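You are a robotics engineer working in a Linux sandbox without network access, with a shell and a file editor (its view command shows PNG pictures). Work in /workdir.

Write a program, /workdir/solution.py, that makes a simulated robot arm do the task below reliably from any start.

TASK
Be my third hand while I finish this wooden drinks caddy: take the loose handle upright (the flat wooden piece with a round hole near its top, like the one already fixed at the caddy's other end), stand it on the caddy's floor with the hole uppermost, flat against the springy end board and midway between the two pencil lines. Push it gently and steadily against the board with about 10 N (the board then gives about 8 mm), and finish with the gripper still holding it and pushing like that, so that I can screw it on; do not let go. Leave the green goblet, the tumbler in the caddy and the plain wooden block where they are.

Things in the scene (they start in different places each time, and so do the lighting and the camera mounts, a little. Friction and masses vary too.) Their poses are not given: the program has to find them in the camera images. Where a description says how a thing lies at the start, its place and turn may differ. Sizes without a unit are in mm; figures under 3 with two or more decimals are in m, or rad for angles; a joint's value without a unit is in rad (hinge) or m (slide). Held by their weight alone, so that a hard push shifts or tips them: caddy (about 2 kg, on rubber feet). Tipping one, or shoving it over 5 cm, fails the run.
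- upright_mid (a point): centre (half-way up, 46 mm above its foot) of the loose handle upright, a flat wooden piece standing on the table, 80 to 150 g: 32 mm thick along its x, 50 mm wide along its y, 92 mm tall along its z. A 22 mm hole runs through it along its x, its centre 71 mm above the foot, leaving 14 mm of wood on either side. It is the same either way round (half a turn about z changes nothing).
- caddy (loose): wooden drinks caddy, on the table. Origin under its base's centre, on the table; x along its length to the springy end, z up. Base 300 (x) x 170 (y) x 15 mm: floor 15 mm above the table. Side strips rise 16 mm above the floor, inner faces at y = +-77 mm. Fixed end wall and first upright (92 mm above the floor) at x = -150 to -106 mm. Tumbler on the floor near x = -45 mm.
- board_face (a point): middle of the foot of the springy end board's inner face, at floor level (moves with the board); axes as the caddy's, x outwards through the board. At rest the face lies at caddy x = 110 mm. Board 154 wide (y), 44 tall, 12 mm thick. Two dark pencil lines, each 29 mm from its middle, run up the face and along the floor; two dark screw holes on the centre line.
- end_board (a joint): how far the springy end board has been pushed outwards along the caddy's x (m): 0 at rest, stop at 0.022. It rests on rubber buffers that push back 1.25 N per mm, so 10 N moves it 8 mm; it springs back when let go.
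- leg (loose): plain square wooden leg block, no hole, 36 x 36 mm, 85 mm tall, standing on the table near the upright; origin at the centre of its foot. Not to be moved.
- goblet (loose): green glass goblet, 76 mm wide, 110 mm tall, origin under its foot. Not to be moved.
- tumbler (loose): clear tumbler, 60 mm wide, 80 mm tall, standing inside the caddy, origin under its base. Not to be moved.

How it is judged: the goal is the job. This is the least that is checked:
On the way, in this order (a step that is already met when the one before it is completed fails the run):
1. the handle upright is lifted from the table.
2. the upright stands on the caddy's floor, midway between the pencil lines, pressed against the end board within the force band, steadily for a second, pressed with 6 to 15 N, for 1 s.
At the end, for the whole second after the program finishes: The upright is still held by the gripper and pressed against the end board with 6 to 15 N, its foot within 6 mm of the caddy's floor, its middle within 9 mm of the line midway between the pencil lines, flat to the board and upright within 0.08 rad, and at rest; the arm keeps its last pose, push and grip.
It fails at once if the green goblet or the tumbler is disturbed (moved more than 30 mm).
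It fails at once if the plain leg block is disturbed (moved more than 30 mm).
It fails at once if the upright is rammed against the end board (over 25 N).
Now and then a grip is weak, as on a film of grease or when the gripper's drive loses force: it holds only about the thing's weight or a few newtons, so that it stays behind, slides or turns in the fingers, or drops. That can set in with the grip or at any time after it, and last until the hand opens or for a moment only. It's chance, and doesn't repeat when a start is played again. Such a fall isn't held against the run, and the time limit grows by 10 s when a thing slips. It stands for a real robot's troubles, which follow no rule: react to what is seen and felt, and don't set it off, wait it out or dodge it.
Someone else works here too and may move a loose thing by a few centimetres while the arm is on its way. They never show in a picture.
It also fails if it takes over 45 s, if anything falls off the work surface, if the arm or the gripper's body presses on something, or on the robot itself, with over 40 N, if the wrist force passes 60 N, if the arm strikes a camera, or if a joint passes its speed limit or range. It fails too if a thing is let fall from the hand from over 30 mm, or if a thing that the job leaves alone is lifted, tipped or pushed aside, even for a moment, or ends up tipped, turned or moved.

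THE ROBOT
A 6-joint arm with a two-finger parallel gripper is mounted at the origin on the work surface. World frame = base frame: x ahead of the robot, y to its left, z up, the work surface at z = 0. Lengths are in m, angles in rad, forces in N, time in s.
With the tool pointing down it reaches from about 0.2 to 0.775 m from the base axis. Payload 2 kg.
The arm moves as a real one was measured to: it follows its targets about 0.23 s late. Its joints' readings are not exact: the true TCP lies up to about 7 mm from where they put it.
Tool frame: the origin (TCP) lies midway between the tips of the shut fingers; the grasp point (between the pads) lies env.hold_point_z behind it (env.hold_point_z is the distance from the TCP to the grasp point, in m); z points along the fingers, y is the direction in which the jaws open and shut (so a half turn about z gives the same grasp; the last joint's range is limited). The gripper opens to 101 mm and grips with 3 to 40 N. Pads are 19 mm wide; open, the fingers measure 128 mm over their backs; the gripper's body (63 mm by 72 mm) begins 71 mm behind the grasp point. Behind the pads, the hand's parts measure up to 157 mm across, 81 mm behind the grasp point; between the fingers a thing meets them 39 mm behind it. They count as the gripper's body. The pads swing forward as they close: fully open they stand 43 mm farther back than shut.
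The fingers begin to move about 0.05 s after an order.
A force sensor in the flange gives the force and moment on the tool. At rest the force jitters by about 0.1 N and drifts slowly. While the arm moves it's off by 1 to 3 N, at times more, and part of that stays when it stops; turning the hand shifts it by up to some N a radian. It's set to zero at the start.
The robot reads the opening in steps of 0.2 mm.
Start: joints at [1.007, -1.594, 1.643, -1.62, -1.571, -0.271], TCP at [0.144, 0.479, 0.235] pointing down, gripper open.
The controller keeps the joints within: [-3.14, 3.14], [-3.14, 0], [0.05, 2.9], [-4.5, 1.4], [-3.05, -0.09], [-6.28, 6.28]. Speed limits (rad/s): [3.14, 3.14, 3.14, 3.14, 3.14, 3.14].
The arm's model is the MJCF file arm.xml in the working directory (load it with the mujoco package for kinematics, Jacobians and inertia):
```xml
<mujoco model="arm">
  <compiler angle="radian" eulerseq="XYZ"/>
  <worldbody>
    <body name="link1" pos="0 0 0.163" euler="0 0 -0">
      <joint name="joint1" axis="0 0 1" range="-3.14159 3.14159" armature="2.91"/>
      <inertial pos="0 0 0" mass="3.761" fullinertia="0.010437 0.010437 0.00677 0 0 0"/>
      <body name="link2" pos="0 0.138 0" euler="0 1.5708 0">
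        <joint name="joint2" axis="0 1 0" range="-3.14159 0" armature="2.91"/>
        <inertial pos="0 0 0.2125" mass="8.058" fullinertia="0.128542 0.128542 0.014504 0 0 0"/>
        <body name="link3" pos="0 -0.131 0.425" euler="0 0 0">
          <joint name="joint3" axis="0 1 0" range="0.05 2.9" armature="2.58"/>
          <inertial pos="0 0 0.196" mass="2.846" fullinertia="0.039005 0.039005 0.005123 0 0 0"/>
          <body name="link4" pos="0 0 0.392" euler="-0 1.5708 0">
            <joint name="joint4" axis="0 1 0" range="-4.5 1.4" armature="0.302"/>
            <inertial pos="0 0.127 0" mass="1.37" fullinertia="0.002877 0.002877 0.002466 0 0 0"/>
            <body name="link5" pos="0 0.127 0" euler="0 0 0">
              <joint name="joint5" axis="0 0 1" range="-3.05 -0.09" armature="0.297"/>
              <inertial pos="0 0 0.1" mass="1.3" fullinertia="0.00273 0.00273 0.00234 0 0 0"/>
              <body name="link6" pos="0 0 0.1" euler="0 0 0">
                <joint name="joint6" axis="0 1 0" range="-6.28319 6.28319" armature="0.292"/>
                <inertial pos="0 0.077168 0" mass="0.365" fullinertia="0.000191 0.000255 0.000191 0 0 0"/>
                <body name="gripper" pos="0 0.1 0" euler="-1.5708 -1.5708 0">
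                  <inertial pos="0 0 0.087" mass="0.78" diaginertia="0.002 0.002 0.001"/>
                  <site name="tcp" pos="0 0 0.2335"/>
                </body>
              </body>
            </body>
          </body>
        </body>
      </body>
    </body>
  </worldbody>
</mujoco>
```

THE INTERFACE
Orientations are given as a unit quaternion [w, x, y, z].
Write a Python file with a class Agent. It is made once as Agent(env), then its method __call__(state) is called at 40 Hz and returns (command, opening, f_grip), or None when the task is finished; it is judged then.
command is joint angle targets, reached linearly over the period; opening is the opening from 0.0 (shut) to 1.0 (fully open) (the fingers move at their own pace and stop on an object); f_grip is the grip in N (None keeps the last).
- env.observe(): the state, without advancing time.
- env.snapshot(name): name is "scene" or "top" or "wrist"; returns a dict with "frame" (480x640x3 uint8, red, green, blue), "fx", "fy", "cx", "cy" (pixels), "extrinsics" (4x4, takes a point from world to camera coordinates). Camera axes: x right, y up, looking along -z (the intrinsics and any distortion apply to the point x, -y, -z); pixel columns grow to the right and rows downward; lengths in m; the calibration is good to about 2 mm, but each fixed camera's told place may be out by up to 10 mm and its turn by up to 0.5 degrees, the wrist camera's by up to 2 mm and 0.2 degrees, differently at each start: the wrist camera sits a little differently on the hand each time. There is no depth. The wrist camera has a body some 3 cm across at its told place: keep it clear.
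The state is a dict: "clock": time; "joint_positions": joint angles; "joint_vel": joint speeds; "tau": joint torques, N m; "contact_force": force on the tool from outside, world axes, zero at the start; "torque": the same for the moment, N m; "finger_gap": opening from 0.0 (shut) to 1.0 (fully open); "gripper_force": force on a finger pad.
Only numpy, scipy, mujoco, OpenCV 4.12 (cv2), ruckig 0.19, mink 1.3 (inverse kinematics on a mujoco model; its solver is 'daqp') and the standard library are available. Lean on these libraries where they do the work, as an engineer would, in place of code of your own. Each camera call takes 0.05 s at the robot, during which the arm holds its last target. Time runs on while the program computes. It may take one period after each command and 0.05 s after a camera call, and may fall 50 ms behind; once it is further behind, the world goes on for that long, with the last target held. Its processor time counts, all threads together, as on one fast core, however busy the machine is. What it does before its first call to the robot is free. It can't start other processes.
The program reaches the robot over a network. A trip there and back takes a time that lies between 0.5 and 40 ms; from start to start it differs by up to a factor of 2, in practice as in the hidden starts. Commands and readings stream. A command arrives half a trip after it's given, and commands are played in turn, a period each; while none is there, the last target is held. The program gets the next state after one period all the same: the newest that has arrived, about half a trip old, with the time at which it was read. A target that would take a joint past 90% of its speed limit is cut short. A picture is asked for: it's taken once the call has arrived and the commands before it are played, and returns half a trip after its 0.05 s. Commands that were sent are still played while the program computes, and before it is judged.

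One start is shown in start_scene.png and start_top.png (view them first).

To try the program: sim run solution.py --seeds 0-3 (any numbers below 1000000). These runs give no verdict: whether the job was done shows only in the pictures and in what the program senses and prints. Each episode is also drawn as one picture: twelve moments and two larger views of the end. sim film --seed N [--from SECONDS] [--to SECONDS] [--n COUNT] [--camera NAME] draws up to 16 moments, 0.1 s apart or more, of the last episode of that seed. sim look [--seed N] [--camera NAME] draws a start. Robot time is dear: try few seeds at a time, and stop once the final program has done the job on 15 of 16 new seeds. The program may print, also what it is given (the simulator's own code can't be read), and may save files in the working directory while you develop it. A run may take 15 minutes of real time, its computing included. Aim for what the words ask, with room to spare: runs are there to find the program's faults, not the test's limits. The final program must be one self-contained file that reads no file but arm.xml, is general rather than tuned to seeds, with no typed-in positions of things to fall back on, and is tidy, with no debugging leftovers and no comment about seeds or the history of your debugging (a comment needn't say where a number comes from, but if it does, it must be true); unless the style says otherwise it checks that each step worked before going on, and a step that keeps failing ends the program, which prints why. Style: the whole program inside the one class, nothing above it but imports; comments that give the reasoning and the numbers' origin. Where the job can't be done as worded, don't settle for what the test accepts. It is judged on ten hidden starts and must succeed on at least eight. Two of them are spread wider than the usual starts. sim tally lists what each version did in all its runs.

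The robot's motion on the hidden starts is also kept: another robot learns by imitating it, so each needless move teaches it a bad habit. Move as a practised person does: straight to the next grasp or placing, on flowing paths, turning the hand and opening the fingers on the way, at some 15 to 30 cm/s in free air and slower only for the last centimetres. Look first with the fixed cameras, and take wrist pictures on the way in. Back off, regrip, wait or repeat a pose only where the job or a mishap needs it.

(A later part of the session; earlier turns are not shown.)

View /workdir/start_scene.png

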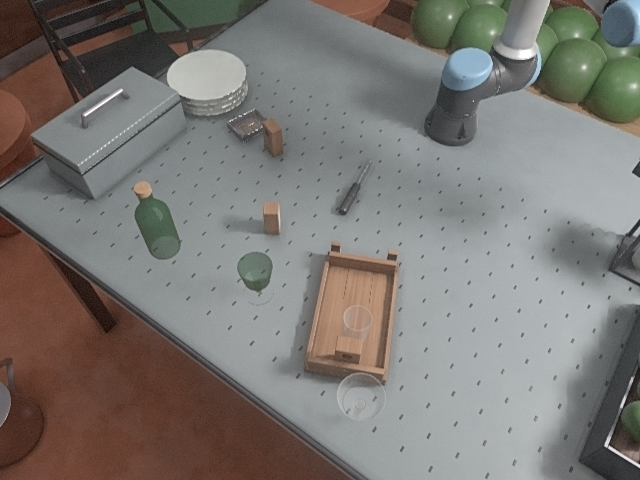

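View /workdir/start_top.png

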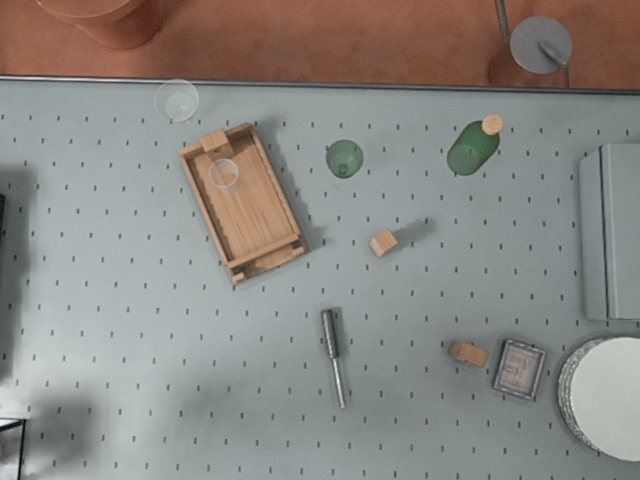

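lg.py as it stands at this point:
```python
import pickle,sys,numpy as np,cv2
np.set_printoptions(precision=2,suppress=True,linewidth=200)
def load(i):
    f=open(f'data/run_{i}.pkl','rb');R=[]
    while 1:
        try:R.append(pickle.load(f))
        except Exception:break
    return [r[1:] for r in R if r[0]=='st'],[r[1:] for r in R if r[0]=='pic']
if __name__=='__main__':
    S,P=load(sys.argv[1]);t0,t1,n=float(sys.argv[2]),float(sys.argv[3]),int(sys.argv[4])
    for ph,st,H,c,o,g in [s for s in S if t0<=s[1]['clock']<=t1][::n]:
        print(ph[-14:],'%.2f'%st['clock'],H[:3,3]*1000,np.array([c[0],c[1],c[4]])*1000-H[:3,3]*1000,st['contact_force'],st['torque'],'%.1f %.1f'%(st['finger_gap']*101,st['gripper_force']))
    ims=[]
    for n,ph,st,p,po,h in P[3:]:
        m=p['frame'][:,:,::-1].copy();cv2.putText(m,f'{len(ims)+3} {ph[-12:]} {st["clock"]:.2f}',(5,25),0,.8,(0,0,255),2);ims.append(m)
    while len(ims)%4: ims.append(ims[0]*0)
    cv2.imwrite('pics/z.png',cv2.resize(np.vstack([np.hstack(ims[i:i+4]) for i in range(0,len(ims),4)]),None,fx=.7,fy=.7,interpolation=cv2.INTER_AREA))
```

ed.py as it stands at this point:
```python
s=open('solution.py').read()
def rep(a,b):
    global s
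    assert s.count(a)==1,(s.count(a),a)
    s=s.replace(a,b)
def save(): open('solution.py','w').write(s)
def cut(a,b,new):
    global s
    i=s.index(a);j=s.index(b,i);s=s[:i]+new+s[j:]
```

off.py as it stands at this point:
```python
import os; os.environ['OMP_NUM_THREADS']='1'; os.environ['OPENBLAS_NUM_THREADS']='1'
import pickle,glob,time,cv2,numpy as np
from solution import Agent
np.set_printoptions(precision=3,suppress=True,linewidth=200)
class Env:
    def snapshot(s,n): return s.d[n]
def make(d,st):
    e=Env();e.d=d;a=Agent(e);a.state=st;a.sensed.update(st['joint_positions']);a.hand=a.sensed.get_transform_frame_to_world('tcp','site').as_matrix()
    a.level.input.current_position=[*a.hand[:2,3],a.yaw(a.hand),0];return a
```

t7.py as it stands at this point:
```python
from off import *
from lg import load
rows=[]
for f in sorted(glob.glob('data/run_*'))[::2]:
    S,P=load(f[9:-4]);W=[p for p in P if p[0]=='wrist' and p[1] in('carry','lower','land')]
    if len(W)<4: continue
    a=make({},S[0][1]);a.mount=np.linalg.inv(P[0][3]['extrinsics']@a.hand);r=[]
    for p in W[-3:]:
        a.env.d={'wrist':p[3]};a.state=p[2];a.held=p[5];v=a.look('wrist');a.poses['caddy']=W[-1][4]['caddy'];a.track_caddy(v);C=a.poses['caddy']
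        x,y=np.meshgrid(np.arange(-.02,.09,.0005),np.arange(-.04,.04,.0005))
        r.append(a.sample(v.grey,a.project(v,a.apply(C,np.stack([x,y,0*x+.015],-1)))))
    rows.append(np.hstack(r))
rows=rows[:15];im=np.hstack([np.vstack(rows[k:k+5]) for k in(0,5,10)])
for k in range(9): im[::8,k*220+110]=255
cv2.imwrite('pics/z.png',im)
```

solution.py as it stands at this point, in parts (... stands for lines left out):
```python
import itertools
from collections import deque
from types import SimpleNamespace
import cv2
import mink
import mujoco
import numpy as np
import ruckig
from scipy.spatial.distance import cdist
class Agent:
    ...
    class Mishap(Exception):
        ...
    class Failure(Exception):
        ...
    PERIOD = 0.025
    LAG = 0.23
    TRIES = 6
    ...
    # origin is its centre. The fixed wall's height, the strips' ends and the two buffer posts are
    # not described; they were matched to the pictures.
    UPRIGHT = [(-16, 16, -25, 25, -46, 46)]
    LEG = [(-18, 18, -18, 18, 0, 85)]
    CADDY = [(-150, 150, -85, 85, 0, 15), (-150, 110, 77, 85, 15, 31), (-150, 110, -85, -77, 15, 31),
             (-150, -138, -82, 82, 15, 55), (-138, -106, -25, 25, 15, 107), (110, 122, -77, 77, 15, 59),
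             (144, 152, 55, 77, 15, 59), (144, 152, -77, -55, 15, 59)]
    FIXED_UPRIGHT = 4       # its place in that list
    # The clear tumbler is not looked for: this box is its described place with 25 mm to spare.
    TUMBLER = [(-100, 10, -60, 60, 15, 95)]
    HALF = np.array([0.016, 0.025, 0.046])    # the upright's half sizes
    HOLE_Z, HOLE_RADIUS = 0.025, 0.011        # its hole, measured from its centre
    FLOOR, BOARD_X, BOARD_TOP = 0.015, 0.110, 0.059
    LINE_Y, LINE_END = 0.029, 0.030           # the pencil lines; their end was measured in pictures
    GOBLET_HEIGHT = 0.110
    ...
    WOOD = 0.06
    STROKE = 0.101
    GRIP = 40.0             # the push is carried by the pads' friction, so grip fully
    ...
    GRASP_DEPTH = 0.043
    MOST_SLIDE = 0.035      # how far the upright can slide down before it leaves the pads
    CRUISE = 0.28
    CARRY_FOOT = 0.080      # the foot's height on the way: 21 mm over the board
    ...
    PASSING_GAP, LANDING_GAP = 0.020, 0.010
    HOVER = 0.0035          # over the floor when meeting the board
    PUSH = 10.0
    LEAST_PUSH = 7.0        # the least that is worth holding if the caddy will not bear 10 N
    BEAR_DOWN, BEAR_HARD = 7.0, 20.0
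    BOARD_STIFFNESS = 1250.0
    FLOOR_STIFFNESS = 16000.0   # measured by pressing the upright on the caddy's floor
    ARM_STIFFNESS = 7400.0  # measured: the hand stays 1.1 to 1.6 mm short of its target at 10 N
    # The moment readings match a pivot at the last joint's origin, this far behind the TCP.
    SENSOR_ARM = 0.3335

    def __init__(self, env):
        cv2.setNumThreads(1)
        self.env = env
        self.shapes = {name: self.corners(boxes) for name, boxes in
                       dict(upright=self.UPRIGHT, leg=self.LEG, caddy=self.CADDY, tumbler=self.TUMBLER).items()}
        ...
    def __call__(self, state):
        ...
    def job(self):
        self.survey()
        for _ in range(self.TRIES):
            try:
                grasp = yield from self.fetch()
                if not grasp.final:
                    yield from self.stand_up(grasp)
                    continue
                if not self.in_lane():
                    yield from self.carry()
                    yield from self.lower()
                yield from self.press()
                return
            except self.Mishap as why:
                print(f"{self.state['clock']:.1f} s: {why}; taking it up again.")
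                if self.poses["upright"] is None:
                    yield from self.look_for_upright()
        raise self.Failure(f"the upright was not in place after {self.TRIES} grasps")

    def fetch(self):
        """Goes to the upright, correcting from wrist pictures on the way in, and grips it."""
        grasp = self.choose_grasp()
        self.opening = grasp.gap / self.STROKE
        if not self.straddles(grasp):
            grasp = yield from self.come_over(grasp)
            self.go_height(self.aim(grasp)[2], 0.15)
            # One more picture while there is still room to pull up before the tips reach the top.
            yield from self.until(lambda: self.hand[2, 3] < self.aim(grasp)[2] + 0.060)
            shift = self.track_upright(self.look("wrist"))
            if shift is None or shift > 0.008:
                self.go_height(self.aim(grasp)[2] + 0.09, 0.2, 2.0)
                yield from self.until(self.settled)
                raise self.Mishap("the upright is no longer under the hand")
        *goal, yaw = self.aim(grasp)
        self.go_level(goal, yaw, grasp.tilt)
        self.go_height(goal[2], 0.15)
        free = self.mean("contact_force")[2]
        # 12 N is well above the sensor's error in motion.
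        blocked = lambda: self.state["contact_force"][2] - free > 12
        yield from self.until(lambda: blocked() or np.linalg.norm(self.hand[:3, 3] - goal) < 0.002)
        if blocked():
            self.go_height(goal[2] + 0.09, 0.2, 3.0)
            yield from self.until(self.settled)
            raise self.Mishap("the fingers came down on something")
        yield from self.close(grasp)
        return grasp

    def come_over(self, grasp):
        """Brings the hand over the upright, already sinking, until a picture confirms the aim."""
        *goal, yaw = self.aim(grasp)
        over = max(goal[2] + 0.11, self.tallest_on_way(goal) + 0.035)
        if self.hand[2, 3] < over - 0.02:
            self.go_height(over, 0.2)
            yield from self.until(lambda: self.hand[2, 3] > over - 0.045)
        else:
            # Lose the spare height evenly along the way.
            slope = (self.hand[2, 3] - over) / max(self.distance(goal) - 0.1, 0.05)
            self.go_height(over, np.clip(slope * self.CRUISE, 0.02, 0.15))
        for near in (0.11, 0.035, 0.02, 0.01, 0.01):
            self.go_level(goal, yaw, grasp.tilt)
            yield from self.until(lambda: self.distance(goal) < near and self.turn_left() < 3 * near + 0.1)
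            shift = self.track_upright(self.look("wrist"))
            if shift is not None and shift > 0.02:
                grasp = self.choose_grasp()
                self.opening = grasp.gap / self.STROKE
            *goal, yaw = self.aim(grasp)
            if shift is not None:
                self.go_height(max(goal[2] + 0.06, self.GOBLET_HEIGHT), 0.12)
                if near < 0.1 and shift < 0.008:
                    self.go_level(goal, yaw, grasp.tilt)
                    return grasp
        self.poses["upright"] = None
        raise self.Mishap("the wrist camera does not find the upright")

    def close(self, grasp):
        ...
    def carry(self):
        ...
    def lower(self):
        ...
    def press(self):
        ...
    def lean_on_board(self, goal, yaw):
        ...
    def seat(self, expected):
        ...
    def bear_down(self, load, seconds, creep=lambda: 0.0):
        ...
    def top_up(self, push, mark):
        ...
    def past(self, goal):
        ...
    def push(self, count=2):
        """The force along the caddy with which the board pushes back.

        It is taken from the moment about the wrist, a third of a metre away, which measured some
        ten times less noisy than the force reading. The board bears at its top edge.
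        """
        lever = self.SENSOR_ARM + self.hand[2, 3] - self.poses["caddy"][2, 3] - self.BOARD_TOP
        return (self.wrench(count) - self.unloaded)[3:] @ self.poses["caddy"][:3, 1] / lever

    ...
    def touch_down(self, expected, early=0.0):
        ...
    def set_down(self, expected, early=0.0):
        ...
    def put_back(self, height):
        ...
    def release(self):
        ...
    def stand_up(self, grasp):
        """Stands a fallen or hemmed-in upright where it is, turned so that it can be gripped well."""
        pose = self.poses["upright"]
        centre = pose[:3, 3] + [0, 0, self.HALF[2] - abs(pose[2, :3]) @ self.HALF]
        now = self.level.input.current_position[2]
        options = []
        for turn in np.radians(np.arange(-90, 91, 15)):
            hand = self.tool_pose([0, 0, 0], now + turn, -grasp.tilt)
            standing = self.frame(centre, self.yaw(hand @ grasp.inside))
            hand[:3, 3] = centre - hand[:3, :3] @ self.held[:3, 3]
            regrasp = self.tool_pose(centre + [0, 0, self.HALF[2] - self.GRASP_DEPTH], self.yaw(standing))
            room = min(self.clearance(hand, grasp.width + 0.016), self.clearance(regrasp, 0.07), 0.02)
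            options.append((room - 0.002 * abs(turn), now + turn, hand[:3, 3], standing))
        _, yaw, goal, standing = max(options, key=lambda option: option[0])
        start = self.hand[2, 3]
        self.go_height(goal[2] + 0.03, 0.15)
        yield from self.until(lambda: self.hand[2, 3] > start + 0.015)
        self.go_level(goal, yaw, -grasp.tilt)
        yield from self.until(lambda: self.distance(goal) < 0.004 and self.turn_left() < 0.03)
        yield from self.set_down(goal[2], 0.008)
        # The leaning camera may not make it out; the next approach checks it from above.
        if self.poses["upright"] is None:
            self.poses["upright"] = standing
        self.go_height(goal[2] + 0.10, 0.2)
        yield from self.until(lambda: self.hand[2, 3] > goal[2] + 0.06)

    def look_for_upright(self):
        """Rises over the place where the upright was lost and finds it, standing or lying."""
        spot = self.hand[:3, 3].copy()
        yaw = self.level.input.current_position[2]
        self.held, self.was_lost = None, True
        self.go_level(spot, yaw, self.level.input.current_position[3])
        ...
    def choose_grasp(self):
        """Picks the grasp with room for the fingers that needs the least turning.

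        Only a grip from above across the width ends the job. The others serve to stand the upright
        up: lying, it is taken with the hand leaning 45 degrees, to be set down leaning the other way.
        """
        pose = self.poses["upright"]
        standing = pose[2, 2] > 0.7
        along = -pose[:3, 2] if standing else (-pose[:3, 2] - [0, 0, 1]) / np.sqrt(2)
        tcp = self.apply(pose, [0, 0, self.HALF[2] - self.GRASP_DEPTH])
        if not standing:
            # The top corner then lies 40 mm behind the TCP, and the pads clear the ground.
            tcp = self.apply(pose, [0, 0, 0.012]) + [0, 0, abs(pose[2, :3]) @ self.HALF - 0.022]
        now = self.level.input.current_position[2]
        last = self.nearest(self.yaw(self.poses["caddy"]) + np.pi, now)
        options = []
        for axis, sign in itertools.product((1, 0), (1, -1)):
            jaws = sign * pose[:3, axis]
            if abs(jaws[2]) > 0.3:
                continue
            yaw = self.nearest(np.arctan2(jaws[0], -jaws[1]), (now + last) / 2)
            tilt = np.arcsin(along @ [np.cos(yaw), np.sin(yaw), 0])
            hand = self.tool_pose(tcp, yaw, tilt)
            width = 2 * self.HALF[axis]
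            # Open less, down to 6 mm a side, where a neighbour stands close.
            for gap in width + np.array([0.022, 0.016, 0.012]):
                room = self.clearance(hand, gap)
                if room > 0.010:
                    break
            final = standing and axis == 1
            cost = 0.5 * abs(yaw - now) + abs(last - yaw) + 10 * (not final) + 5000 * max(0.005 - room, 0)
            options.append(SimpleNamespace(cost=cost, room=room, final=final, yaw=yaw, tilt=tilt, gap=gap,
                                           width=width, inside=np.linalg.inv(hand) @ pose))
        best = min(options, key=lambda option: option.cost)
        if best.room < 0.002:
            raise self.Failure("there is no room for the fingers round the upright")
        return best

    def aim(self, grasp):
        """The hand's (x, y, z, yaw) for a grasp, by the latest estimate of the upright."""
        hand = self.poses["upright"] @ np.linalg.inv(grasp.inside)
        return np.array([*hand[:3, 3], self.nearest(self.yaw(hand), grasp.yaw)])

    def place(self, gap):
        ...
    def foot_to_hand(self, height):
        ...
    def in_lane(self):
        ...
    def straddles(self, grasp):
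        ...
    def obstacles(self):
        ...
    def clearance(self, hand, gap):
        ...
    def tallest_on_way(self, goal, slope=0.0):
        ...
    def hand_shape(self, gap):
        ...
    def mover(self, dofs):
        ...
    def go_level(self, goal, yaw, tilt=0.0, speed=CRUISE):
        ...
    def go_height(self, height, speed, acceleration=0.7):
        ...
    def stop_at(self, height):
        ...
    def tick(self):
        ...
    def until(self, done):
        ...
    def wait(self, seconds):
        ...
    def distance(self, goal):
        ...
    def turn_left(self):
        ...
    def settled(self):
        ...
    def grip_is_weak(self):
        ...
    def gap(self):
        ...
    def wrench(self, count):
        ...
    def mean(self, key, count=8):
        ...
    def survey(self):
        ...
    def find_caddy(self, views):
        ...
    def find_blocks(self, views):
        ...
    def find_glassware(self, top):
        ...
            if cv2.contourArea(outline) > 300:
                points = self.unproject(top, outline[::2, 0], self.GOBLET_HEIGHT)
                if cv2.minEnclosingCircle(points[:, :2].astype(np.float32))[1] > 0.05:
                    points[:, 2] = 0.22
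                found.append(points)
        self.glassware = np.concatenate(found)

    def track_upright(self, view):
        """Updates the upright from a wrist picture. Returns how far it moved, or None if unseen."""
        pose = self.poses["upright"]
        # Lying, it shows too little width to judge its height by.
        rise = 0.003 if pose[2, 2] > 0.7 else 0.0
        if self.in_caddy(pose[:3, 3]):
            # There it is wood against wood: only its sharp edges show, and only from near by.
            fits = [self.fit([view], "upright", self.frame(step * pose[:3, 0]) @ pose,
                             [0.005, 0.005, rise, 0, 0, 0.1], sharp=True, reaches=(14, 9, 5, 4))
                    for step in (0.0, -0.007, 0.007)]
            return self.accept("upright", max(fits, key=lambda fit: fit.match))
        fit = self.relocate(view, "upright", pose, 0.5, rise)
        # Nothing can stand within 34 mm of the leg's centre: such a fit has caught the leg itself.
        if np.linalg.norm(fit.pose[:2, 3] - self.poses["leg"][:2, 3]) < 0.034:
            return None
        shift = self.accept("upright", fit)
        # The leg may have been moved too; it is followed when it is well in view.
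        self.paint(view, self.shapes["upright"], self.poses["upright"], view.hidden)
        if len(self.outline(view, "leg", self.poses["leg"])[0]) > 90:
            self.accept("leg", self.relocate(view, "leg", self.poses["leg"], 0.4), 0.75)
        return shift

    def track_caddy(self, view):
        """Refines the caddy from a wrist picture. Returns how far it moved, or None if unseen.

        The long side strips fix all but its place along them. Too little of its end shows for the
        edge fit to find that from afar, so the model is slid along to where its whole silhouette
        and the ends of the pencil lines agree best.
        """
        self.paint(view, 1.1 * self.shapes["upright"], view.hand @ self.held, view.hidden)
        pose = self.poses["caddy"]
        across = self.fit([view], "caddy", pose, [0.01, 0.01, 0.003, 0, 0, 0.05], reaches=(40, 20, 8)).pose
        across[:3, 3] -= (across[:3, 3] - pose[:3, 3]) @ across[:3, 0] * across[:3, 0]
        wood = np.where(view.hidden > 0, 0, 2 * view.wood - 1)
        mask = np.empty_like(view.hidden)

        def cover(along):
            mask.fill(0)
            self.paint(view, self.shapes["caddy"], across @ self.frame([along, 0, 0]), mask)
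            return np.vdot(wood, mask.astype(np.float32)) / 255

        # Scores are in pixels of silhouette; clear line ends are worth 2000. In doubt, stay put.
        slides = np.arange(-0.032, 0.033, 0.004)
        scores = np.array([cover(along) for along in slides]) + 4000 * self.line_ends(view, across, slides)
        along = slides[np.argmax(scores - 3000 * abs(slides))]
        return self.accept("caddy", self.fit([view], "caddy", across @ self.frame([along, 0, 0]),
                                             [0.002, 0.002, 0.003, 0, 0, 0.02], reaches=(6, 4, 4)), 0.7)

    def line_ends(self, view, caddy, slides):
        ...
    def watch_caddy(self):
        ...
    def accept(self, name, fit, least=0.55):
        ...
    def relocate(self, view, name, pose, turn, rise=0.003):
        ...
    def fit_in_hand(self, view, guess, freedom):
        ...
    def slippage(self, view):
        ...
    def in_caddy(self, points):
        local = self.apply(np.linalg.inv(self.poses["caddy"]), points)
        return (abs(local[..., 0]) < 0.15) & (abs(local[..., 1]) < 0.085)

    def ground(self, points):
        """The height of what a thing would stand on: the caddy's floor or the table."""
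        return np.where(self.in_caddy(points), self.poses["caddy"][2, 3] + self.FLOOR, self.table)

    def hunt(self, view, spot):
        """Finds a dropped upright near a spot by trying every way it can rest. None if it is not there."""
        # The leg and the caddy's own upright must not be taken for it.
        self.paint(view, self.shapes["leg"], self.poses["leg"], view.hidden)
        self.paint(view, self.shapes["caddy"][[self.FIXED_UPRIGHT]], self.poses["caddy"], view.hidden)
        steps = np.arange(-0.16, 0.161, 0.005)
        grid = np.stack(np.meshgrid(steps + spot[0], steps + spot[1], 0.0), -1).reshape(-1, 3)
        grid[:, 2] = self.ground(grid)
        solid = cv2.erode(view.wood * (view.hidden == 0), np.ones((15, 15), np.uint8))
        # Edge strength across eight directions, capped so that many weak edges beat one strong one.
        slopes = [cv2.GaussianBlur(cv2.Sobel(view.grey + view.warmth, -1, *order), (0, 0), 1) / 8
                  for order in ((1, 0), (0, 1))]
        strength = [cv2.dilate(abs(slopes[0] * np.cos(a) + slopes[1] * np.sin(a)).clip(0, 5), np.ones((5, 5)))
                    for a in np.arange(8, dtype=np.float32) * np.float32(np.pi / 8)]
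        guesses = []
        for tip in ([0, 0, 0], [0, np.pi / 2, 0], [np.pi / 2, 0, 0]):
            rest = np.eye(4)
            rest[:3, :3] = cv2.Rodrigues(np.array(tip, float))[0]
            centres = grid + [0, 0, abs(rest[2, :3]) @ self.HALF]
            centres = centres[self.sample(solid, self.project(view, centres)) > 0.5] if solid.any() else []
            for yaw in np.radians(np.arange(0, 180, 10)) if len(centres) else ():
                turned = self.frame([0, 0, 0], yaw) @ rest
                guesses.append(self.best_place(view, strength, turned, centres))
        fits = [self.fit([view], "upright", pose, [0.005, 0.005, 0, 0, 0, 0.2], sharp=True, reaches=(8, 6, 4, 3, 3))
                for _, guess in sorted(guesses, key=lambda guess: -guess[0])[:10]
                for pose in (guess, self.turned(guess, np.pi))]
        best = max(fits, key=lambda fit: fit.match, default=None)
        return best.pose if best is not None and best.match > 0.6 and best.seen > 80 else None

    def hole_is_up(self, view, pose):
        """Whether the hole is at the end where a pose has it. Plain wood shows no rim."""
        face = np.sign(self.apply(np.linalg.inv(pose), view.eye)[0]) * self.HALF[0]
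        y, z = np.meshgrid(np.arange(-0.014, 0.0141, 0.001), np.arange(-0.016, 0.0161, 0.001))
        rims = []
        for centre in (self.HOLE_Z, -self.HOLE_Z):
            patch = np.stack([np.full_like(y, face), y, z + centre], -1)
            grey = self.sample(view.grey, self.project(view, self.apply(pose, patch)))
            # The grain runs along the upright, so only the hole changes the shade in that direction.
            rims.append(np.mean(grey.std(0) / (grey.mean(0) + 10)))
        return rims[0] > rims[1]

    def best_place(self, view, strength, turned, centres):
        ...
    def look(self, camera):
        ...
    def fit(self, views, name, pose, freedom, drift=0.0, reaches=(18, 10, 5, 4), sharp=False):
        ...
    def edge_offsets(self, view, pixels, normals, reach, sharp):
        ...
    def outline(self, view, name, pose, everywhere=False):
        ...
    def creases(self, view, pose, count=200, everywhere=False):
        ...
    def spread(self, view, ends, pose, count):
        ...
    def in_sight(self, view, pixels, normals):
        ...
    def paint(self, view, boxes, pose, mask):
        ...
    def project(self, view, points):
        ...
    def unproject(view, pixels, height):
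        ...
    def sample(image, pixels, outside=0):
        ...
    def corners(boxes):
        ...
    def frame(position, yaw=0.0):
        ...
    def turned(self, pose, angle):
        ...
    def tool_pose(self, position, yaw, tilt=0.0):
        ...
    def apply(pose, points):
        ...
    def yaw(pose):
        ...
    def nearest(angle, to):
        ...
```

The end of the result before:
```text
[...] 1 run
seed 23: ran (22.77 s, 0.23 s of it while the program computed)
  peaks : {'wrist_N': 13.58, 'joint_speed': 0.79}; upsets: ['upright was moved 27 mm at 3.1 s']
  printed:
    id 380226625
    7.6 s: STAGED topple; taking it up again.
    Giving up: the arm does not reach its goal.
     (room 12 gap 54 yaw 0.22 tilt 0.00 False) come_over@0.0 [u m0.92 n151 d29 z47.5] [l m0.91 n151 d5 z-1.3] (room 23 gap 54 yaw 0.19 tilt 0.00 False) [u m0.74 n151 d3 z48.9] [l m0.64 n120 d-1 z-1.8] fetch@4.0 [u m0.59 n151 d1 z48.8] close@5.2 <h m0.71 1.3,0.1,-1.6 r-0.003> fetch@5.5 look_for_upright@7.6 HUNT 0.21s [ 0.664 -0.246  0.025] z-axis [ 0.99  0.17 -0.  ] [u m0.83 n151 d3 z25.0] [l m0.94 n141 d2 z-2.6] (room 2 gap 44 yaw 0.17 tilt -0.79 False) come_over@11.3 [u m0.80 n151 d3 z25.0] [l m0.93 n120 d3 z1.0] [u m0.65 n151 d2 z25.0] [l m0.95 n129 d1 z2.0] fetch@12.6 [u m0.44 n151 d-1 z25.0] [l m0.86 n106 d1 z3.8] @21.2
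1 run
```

```bash
cd /workdir; python lg.py 378196140 0 0 1; cp pics/z.png pics/z3.png; python lg.py 380226625 11 15 10
```

View /workdir/pics/z3.png

View /workdir/pics/z.png

```text
etch/come_over 0.00 [144.3  478.72 234.98] [ 0.01 -0.02 -0.02] [0. 0. 0.] [-0.  0. -0.] 100.9 0.0
ok_for_upright 11.02 [ 600.12 -139.26  200.08] [ 1.8  14.85 -0.08] [-2.3  -4.42  0.02] [ 0.12 -0.02  0.09] 100.9 0.0
etch/come_over 11.27 [ 601.71 -126.31  200.01] [ 0.22  1.89 -0.03] [-2.32 -5.06  1.03] [ 0.05 -0.01  0.09] 100.9 0.0
etch/come_over 11.60 [ 602.08 -124.83  199.28] [  5.41  -8.59 -18.23] [-1.95 -6.01  0.8 ] [0.04 0.03 0.08] 88.5 0.0
etch/come_over 11.85 [ 608.   -134.28  181.96] [ 19.06 -30.84 -36.47] [-1.77 -5.09  0.84] [ 0.07 -0.01  0.07] 53.1 0.0
etch/come_over 12.10 [ 626.78 -163.42  152.41] [ 24.22 -40.47 -14.41] [-3.42 -4.16 -2.15] [ 0.05 -0.42  0.11] 44.0 0.0
etch/come_over 12.43 [ 657.33 -207.26  140.81] [ 11.77 -27.34  -7.12] [-2.19 -6.2  -0.89] [ 0.11 -0.93  0.11] 44.0 0.0
fetch/fetch 12.77 [ 646.27 -231.1   118.61] [ 27.81 -13.28 -12.46] [-2.9  -6.16 -1.22] [ 0.19 -1.1   0.11] 44.0 0.0
fetch/fetch 13.02 [ 645.05 -237.33   97.8 ] [ 28.28  -5.59 -29.  ] [-2.63 -5.16 -0.43] [ 0.22 -1.06  0.1 ] 44.0 0.0
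fetch/fetch 13.36 [ 649.42 -238.5    58.09] [23.91 -4.43 -8.43] [-3.42 -5.78 -0.35] [ 0.22 -1.12  0.14] 44.0 0.0
fetch/fetch 13.61 [ 650.03 -238.58   50.65] [23.3  -4.34 46.7 ] [-2.4  -6.45 -4.37] [ 0.16 -1.3   0.16] 44.0 0.1
fetch/fetch 13.86 [ 645.9  -237.97   84.69] [27.43 -4.95 33.31] [-1.63 -6.97 -1.  ] [ 0.2  -1.06  0.11] 44.0 0.0
fetch/fetch 14.11 [ 642.92 -237.45  104.69] [30.41 -5.48 13.31] [-3.07 -5.27 -2.07] [ 0.2  -1.06  0.12] 44.0 0.0
fetch/fetch 14.36 [ 642.36 -237.35  107.42] [30.97 -5.57 10.58] [-2.96 -5.33 -2.29] [ 0.2  -1.09  0.12] 44.0 0.0
fetch/fetch 14.61 [ 642.29 -237.34  107.72] [31.04 -5.59 10.28] [-3.08 -4.97 -2.09] [ 0.2  -1.09  0.11] 44.0 0.0
fetch/fetch 14.86 [ 642.28 -237.35  107.76] [31.05 -5.58 10.24] [-2.59 -5.08 -2.23] [ 0.21 -1.1   0.11] 44.0 0.0
```

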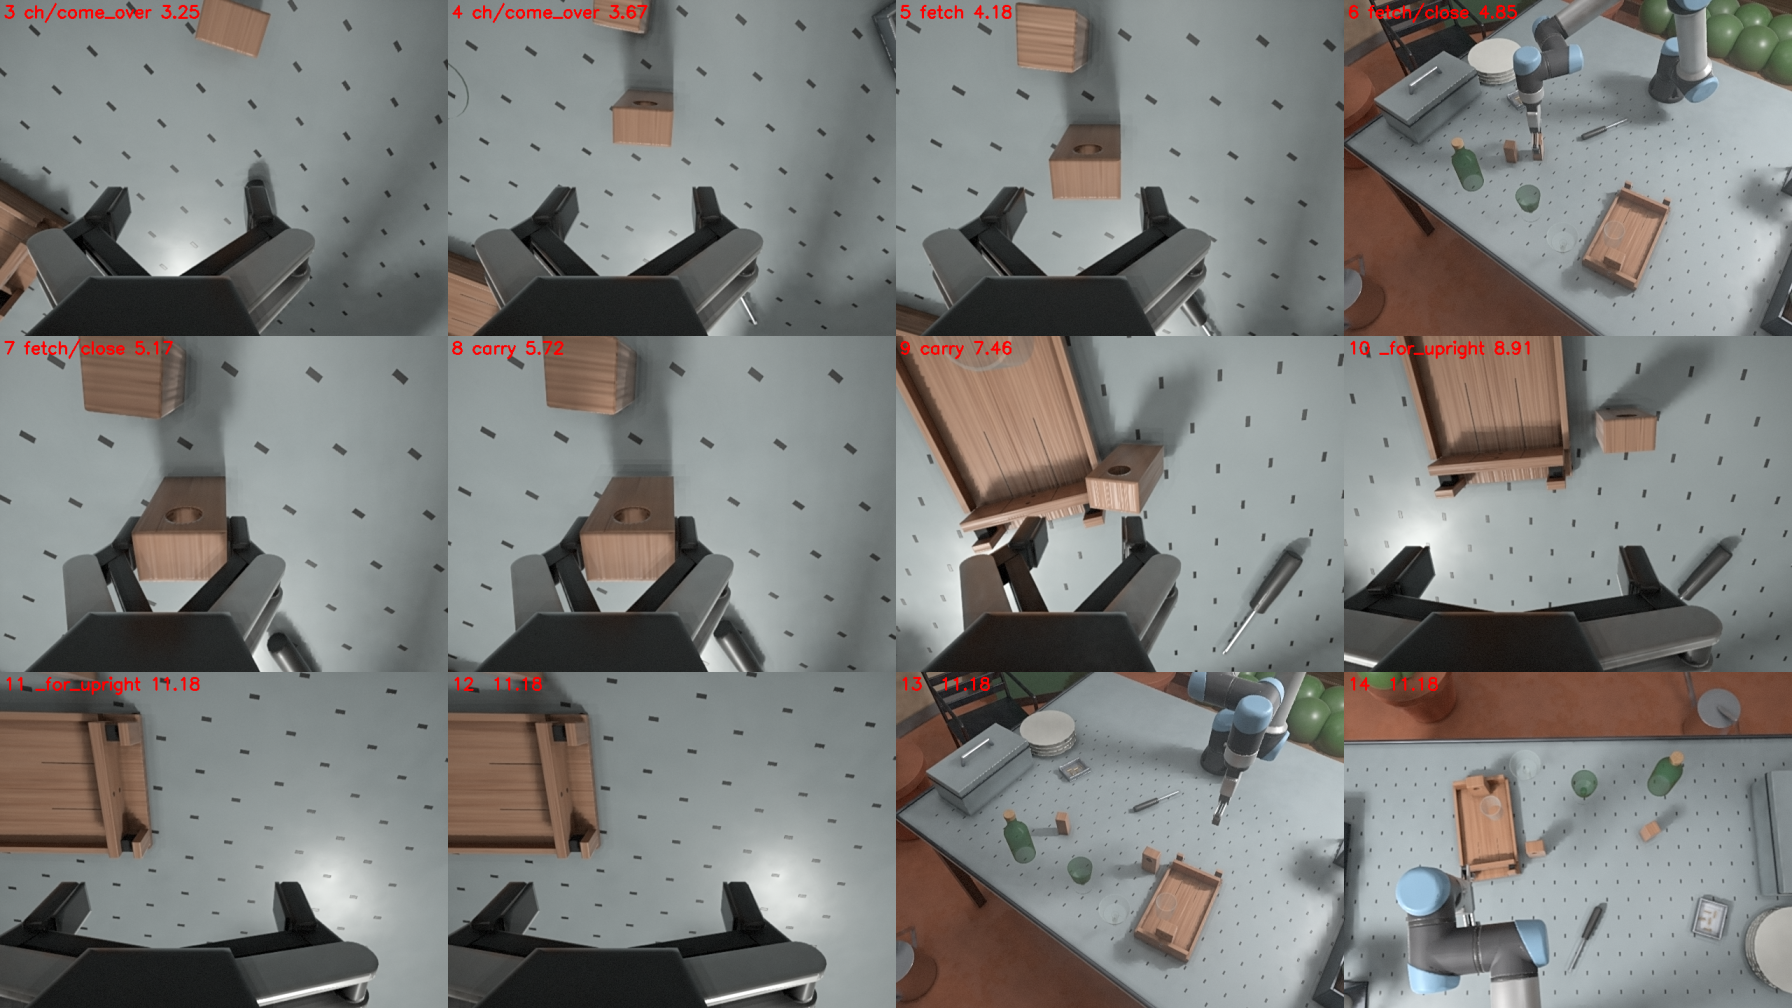

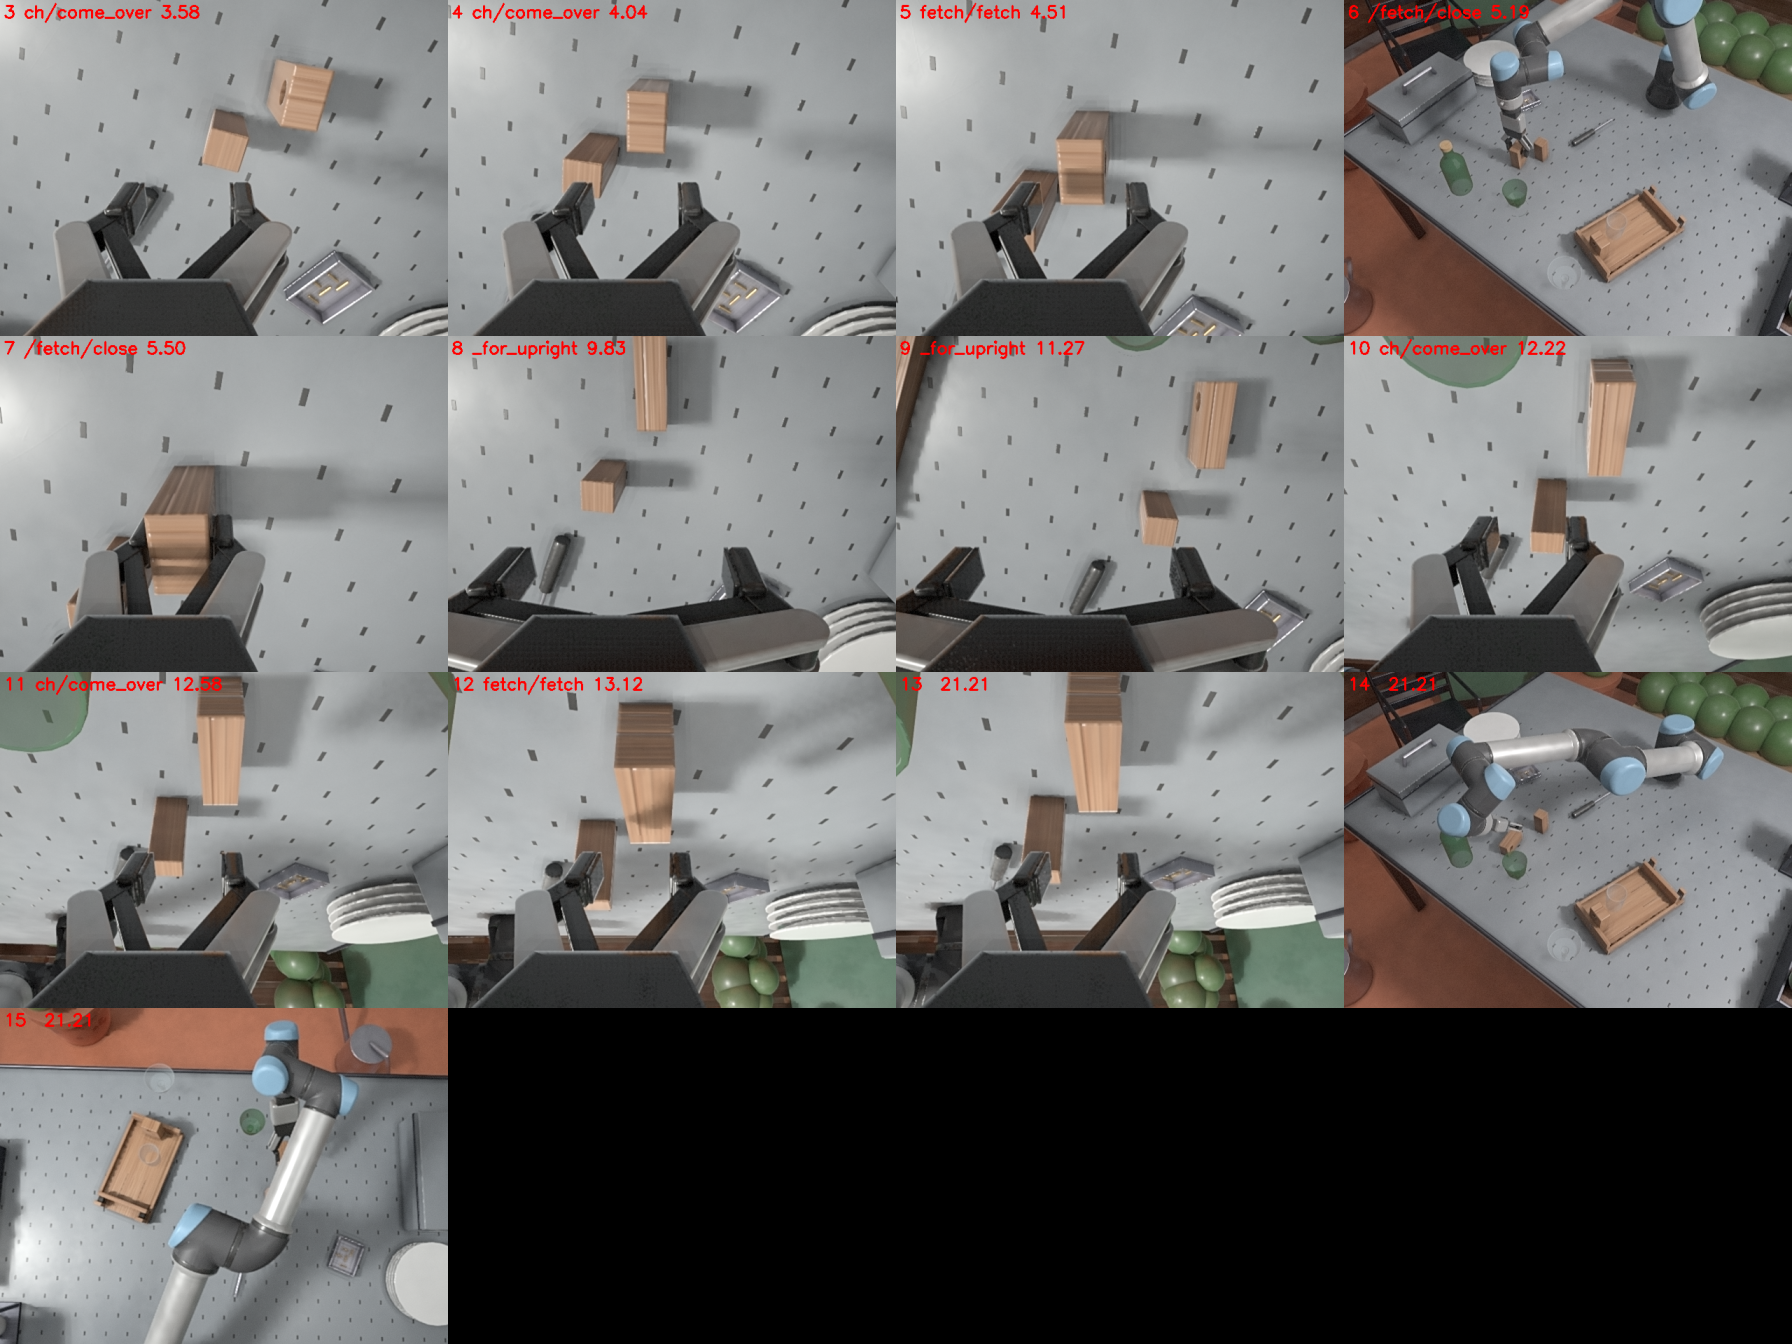

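```bash
cd /workdir; python - <<'E'
from ed import *
cut('    def hunt(self','    def hole_is_up','''    def hunt(self, view, spot):
        """Finds a dropped upright near a spot by trying every way it can rest. None if it is not there."""
        self.paint(view, self.shapes["leg"], self.poses["leg"], view.hidden)
        steps = np.arange(-0.16, 0.161, 0.005)
        grid = np.stack(np.meshgrid(steps + spot[0], steps + spot[1], 0.0), -1).reshape(-1, 3)
        grid[:, 2] = self.ground(grid)
        x, y, _ = self.apply(np.linalg.inv(self.poses["caddy"]), grid).T
        # Edge strength across eight directions, capped so that many weak edges beat one strong one.
        slopes = [cv2.GaussianBlur(cv2.Sobel(view.grey + view.warmth, -1, *order), (0, 0), 1) / 8
                  for order in ((1, 0), (0, 1))]
        strength = [cv2.dilate(abs(slopes[0] * np.cos(a) + slopes[1] * np.sin(a)).clip(0, 5), np.ones((5, 5)))
                    for a in np.arange(8, dtype=np.float32) * np.float32(np.pi / 8)]
        # First any wood beside the caddy, where a find is surest; then the caddy's free floor.
        caddy = self.paint(view, self.shapes["caddy"], self.poses["caddy"], np.zeros_like(view.hidden))
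        for places, allowed in ((grid[~self.in_caddy(grid)], caddy == 0),
                                (grid[(x > -0.02) & (x < self.BOARD_X - 0.012) & (abs(y) < 0.064)], caddy > 0)):
            solid = cv2.erode(view.wood * (allowed & (view.hidden == 0)), np.ones((13, 13), np.uint8))
            guesses = []
            for tip in ([0.0, 0, 0], [0, np.pi / 2, 0], [np.pi / 2, 0, 0]) if len(places) else ():
                rest = np.eye(4)
                rest[:3, :3] = cv2.Rodrigues(np.array(tip))[0]
                centres = places + [0, 0, abs(rest[2, :3]) @ self.HALF]
                centres = centres[self.sample(solid, self.project(view, centres)) > 0.5]
                guesses += [self.best_place(view, strength, self.turned(rest, yaw), centres)
                            for yaw in np.radians(np.arange(0, 180, 10)) if len(centres)]
            fits = [self.fit([view], "upright", pose, [0.005, 0.005, 0, 0, 0, 0.2], sharp=True, reaches=(8, 6, 4, 3))
                    for _, guess in sorted(guesses, key=lambda guess: -guess[0])[:10]
                    for pose in (guess, self.turned(guess, np.pi))]
            best = max(fits, key=lambda fit: fit.match, default=None)
            if best is not None and best.match > 0.6 and best.seen > 80:
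                return best.pose
        return None

''')
rep('''    FIXED_UPRIGHT = 4       # its place in that list
''','')
cut('    def track_upright','    def track_caddy','''    def track_upright(self, view):
        """Updates the upright from a wrist picture. Returns how far it moved, or None if unseen."""
        pose, hand = self.poses["upright"], view.hidden.copy()
        # Lying, it shows too little width to judge its height by.
        rise = 0.003 if pose[2, 2] > 0.7 else 0.0
        for name in ("leg", "caddy"):
            self.paint(view, self.shapes[name], self.poses[name], view.hidden)
        if len(self.outline(view, "upright", pose)[0]) > 50:
            fit = self.relocate(view, "upright", pose, 0.5, rise)
        else:
            # Against other wood only its sharp edges show, and those only from near by.
            view.hidden = hand
            fits = [self.fit([view], "upright", self.frame(step * pose[:3, 0]) @ pose,
                             [0.005, 0.005, rise, 0, 0, 0.1], sharp=True, reaches=(14, 9, 5, 4))
                    for step in (0.0, -0.007, 0.007)]
            fit = max(fits, key=lambda fit: fit.match if fit.seen > 100 else 0.0)
            return self.accept("upright", fit, 0.6) if fit.seen > 100 else None
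        # Nothing can stand within 34 mm of the leg's centre: such a fit has caught the leg itself.
        if np.linalg.norm(fit.pose[:2, 3] - self.poses["leg"][:2, 3]) < 0.034:
            return None
        shift = self.accept("upright", fit)
        # The leg may have been moved too; it is followed when it is well in view.
        view.hidden = self.paint(view, self.shapes["upright"], self.poses["upright"], hand)
        if shift is not None and len(self.outline(view, "leg", self.poses["leg"])[0]) > 90:
            self.accept("leg", self.relocate(view, "leg", self.poses["leg"], 0.4), 0.75)
        return shift

''')
rep('''            shift = self.track_upright(self.look("wrist"))
            if shift is None or shift > 0.008:''','''            if (self.track_upright(self.look("wrist")) or 0.0) > 0.008:''')
rep('''        up: lying, it is taken with the hand leaning 45 degrees, to be set down leaning the other way.''',
'''        up: lying, it is taken with the hand leaning over the hole's end and then tipped a quarter turn.''')
rep('''        along = -pose[:3, 2] if standing else (-pose[:3, 2] - [0, 0, 1]) / np.sqrt(2)
''','')
rep("for axis, sign in itertools.product((1, 0), (1, -1)):","for axis, sign, lean in itertools.product((1, 0), (1, -1), (0.0,) if standing else np.radians([45, 20])):")
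rep("tilt = np.arcsin(along @ [np.cos(yaw), np.sin(yaw), 0])","tilt = -lean * np.sign(pose[:2, 2] @ [np.cos(yaw), np.sin(yaw)])")
rep('''            cost = 0.5 * abs(yaw - now) + abs(last - yaw) + 10 * (not final) + 5000 * max(0.005 - room, 0)
''','''            cost = 0.5 * abs(yaw - now) + abs(last - yaw) + 10 * (not final) + 5000 * max(0.005 - room, 0)
            if not standing:
                # Share the quarter turn evenly, unless that puts the wrist out of the arm's range.
                wrist = np.linalg.norm(self.apply(hand, [0, 0, -self.WRIST])[:2])
                cost += 100 * max(wrist - 0.775, 0.28 - wrist, 0) - lean
''')
rep("The top corner then lies 40 mm","The top corner then lies at most 40 mm")
import ed
ed.s=ed.s.replace('SENSOR_ARM','WRIST')
rep("    # The moment readings match a pivot at the last joint's origin, this far behind the TCP.","    # The last joint's origin lies this far behind the TCP; the moment readings match a pivot there.")
rep('''        now = self.level.input.current_position[2]
        options = []
        for turn in''','''        now, tilt = self.level.input.current_position[2], grasp.tilt - np.sign(grasp.tilt) * np.pi / 2
        options = []
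        for turn in''')
rep("now + turn, -grasp.tilt)","now + turn, tilt)")
rep("self.go_level(goal, yaw, -grasp.tilt)","self.go_level(goal, yaw, tilt)")
rep('''            options.append((room - 0.002 * abs(turn),''','''            wrist = np.linalg.norm(self.apply(hand, [0, 0, -self.WRIST])[:2])
            options.append((room - 0.002 * abs(turn) - self.beyond_range(hand),''')
rep('''            wrist = np.linalg.norm(self.apply(hand, [0, 0, -self.WRIST])[:2])
            options''','''            options''')
rep('''                wrist = np.linalg.norm(self.apply(hand, [0, 0, -self.WRIST])[:2])
                cost += 100 * max(wrist - 0.775, 0.28 - wrist, 0) - lean
''','''                cost += 100 * self.beyond_range(hand) - lean
''')
rep('''    def aim(self''','''    def beyond_range(self, hand):
        """How far a pose puts the wrist outside the ring, 0.28 to 0.775 m, in which the arm moves well."""
        radius = np.linalg.norm(self.apply(hand, [0, 0, -self.WRIST])[:2])
        return max(radius - 0.775, 0.28 - radius, 0.0)

    def aim(self''')
save()
E
cat > t9.py <<'E'
from off import *
from lg import load
for f in sorted(glob.glob('data/run_*')):
    S,P=load(f[9:-4]);a=make({},S[0][1]);a.mount=np.linalg.inv(P[0][3]['extrinsics']@a.hand);o=[]
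    for k,p in enumerate(P[:-1]):
        if p[0]!='wrist' or k<3: continue
        a.env.d={'wrist':p[3]};a.state=p[2];nx=P[k+1];a.poses=dict(p[4]);a.table=.003
        if p[1]=='look_for_upright' and p[4]['upright'] is None:
            v=a.look('wrist');t=time.time();r=a.hunt(v,v.hand[:3,3]);print(' hunt',f,k,None if r is None else (r[:3,3],r[:3,2].round(1)),'%.2f'%(time.time()-t))
        if p[1].endswith('release') and p[4]['upright'] is not None and a.in_caddy(p[4]['upright'][:3,3]) and k<16:
            v=a.look('wrist');r=a.hunt(v,v.hand[:3,3]);print(' hunt in caddy',None if r is None else ((r[:3,3]-nx[4]['upright'][:3,3])*1000,r[2,2].round(1)))
        if p[1].split('/')[-1] in('come_over','fetch','release') and p[4]['upright'] is not None:
            acc=Agent.accept;ms=[]
            a.accept=lambda n,fit,least=.55:(ms.append(fit.match),acc(a,n,fit,least))[1]
            r=a.track_upright(a.look('wrist'));U=nx[4]['upright']
            o.append('none' if r is None else '%.2f/%.0f'%(ms[0],-1 if U is None else np.linalg.norm(a.poses['upright'][:3,3]-U[:3,3])*1000))
    print(f[9:-4],*o)
E
python t9.py
```

```text
 hunt in caddy (array([ 0.54, -0.03,  0.7 ]), np.float64(1.0))
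227683259 0.90/0 0.92/0 0.92/0 0.79/0
227694855 0.96/0 0.94/0 0.92/0
227696058 0.88/0 0.93/0 0.85/0
 hunt in caddy (array([0.02, 0.35, 0.07]), np.float64(1.0))
227709156 0.93/0 0.96/0 0.97/0 0.74/2
 hunt in caddy (array([ 0.15, -0.05,  0.14]), np.float64(1.0))
246319606 0.88/0 0.93/0 0.92/0 0.77/0 0.78/0 0.80/0 0.79/0 0.80/0
246319607 0.94/0 0.94/0 0.94/0 0.84/0 0.86/0 0.87/0 0.93/0
246319608 0.65/0 0.66/0 0.92/0
246335005 0.94/0 0.91/0 0.90/0
248653866 0.93/0 0.90/0 0.90/0 0.87/0 0.87/0
 hunt in caddy (array([0.51, 0.06, 0.65]), np.float64(1.0))
248662969 0.86/0 0.94/0 0.94/0 0.75/0 0.72/0 0.71/0 0.72/0 0.75/0
 hunt in caddy (array([ 0.57, -0.54,  1.1 ]), np.float64(1.0))
249780954 0.97/0 0.93/0 0.92/0 0.79/0
251387497 0.77/0 0.83/0 0.96/0 0.93/0
266464018 0.97/0 0.93/0 0.92/0 0.90/0 0.78/0 0.79/0 0.79/0 0.80/0
 hunt in caddy (array([0.38, 0.09, 0.54]), np.float64(1.0))
266473317 none 0.91/0 0.95/0 0.95/0 0.69/0 0.73/0 0.73/0 0.76/0 0.74/0
 hunt in caddy (array([ 0.21, -0.19,  0.45]), np.float64(1.0))
284384251 0.97/0 0.93/0 0.92/0 0.76/0
284387750 none 0.91/0 0.95/0 0.95/0
286659519 0.88/0 0.93/0 0.92/0
291233357 0.84/0 0.94/0 0.93/0
293241668 0.93/0 0.95/0 0.94/0
293241669 0.79/0 0.91/0 0.96/0
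293250867 0.86/0 0.75/0 0.87/0
293275064 0.97/0 0.93/0 0.91/0
295081085 0.94/0 0.95/0 0.93/0
301353081 0.86/0 0.94/0 0.94/0 0.92/0
303560259 0.85/0 0.73/0 0.86/0
305254468 0.78/0 0.92/0 0.95/0
 hunt data/run_310610974.pkl 8 (array([ 0.35, -0.37,  0.02]), array([-0.4, -0.9,  0. ])) 0.16
310610974 0.97/0 0.91/0 0.89/0 0.98/0 0.98/0 0.75/3 0.82/0 0.86/0 0.92/0 0.88/0
 hunt data/run_313664753.pkl 8 (array([ 0.5 , -0.24,  0.03]), array([1. , 0.3, 0. ])) 0.19
313664753 0.90/0 0.94/0 0.79/0 0.86/1 0.88/0 0.66/10
 hunt data/run_315828314.pkl 10 (array([0.36, 0.05, 0.03]), array([0.4, 0.9, 0. ])) 0.18
 hunt data/run_315828314.pkl 15 (array([0.37, 0.05, 0.03]), array([-0.4, -0.9,  0. ])) 0.24
315828314 0.60/0 0.76/0 0.86/0 0.97/0 0.98/0 0.56/13 0.87/0 0.84/1 0.61/11
 hunt in caddy (array([0.08, 0.04, 0.19]), np.float64(1.0))
 hunt in caddy (array([-81.7 ,  19.21, -38.05]), np.float64(-0.0))
319464704 0.83/0 0.93/0 0.93/0 0.82/0 0.79/0
 hunt data/run_336540843.pkl 8 (array([ 0.5 , -0.24,  0.03]), array([1. , 0.3, 0. ])) 0.31
 hunt data/run_336540843.pkl 15 (array([ 0.5 , -0.24,  0.03]), array([-1. , -0.3, -0. ])) 0.32
336540843 0.91/0 0.94/0 0.79/0 0.87/0 0.96/0 0.66/0 0.88/0 0.93/0 0.70/0 0.86/0 0.75/0 0.82/0 0.91/0
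 hunt data/run_343959533.pkl 14 (array([0.38, 0.05, 0.03]), array([0.3, 1. , 0. ])) 0.13
 hunt data/run_343959533.pkl 22 (array([0.38, 0.05, 0.05]), array([-0.,  0.,  1.])) 0.17
343959533 0.61/0 0.75/0 0.87/0 0.94/0 0.73/0 0.97/0 0.69/0 0.56/-1 none 0.63/0 0.95/0
350323974 0.93/0 0.83/0 0.94/0
 hunt in caddy (array([ 0.5 , -0.52,  1.52]), np.float64(1.0))
375293806 0.93/0 0.82/0 0.95/0 0.77/0
 hunt data/run_378196140.pkl 10 (array([0.59, 0.05, 0.05]), array([-0.,  0.,  1.])) 0.15
378196140 0.98/0 0.71/0 0.95/0
 hunt data/run_380226625.pkl 8 (array([ 0.66, -0.25,  0.03]), array([ 1. ,  0.2, -0. ])) 0.19
380226625 0.92/0 0.74/0 0.58/1 0.80/0 0.65/0 none
```

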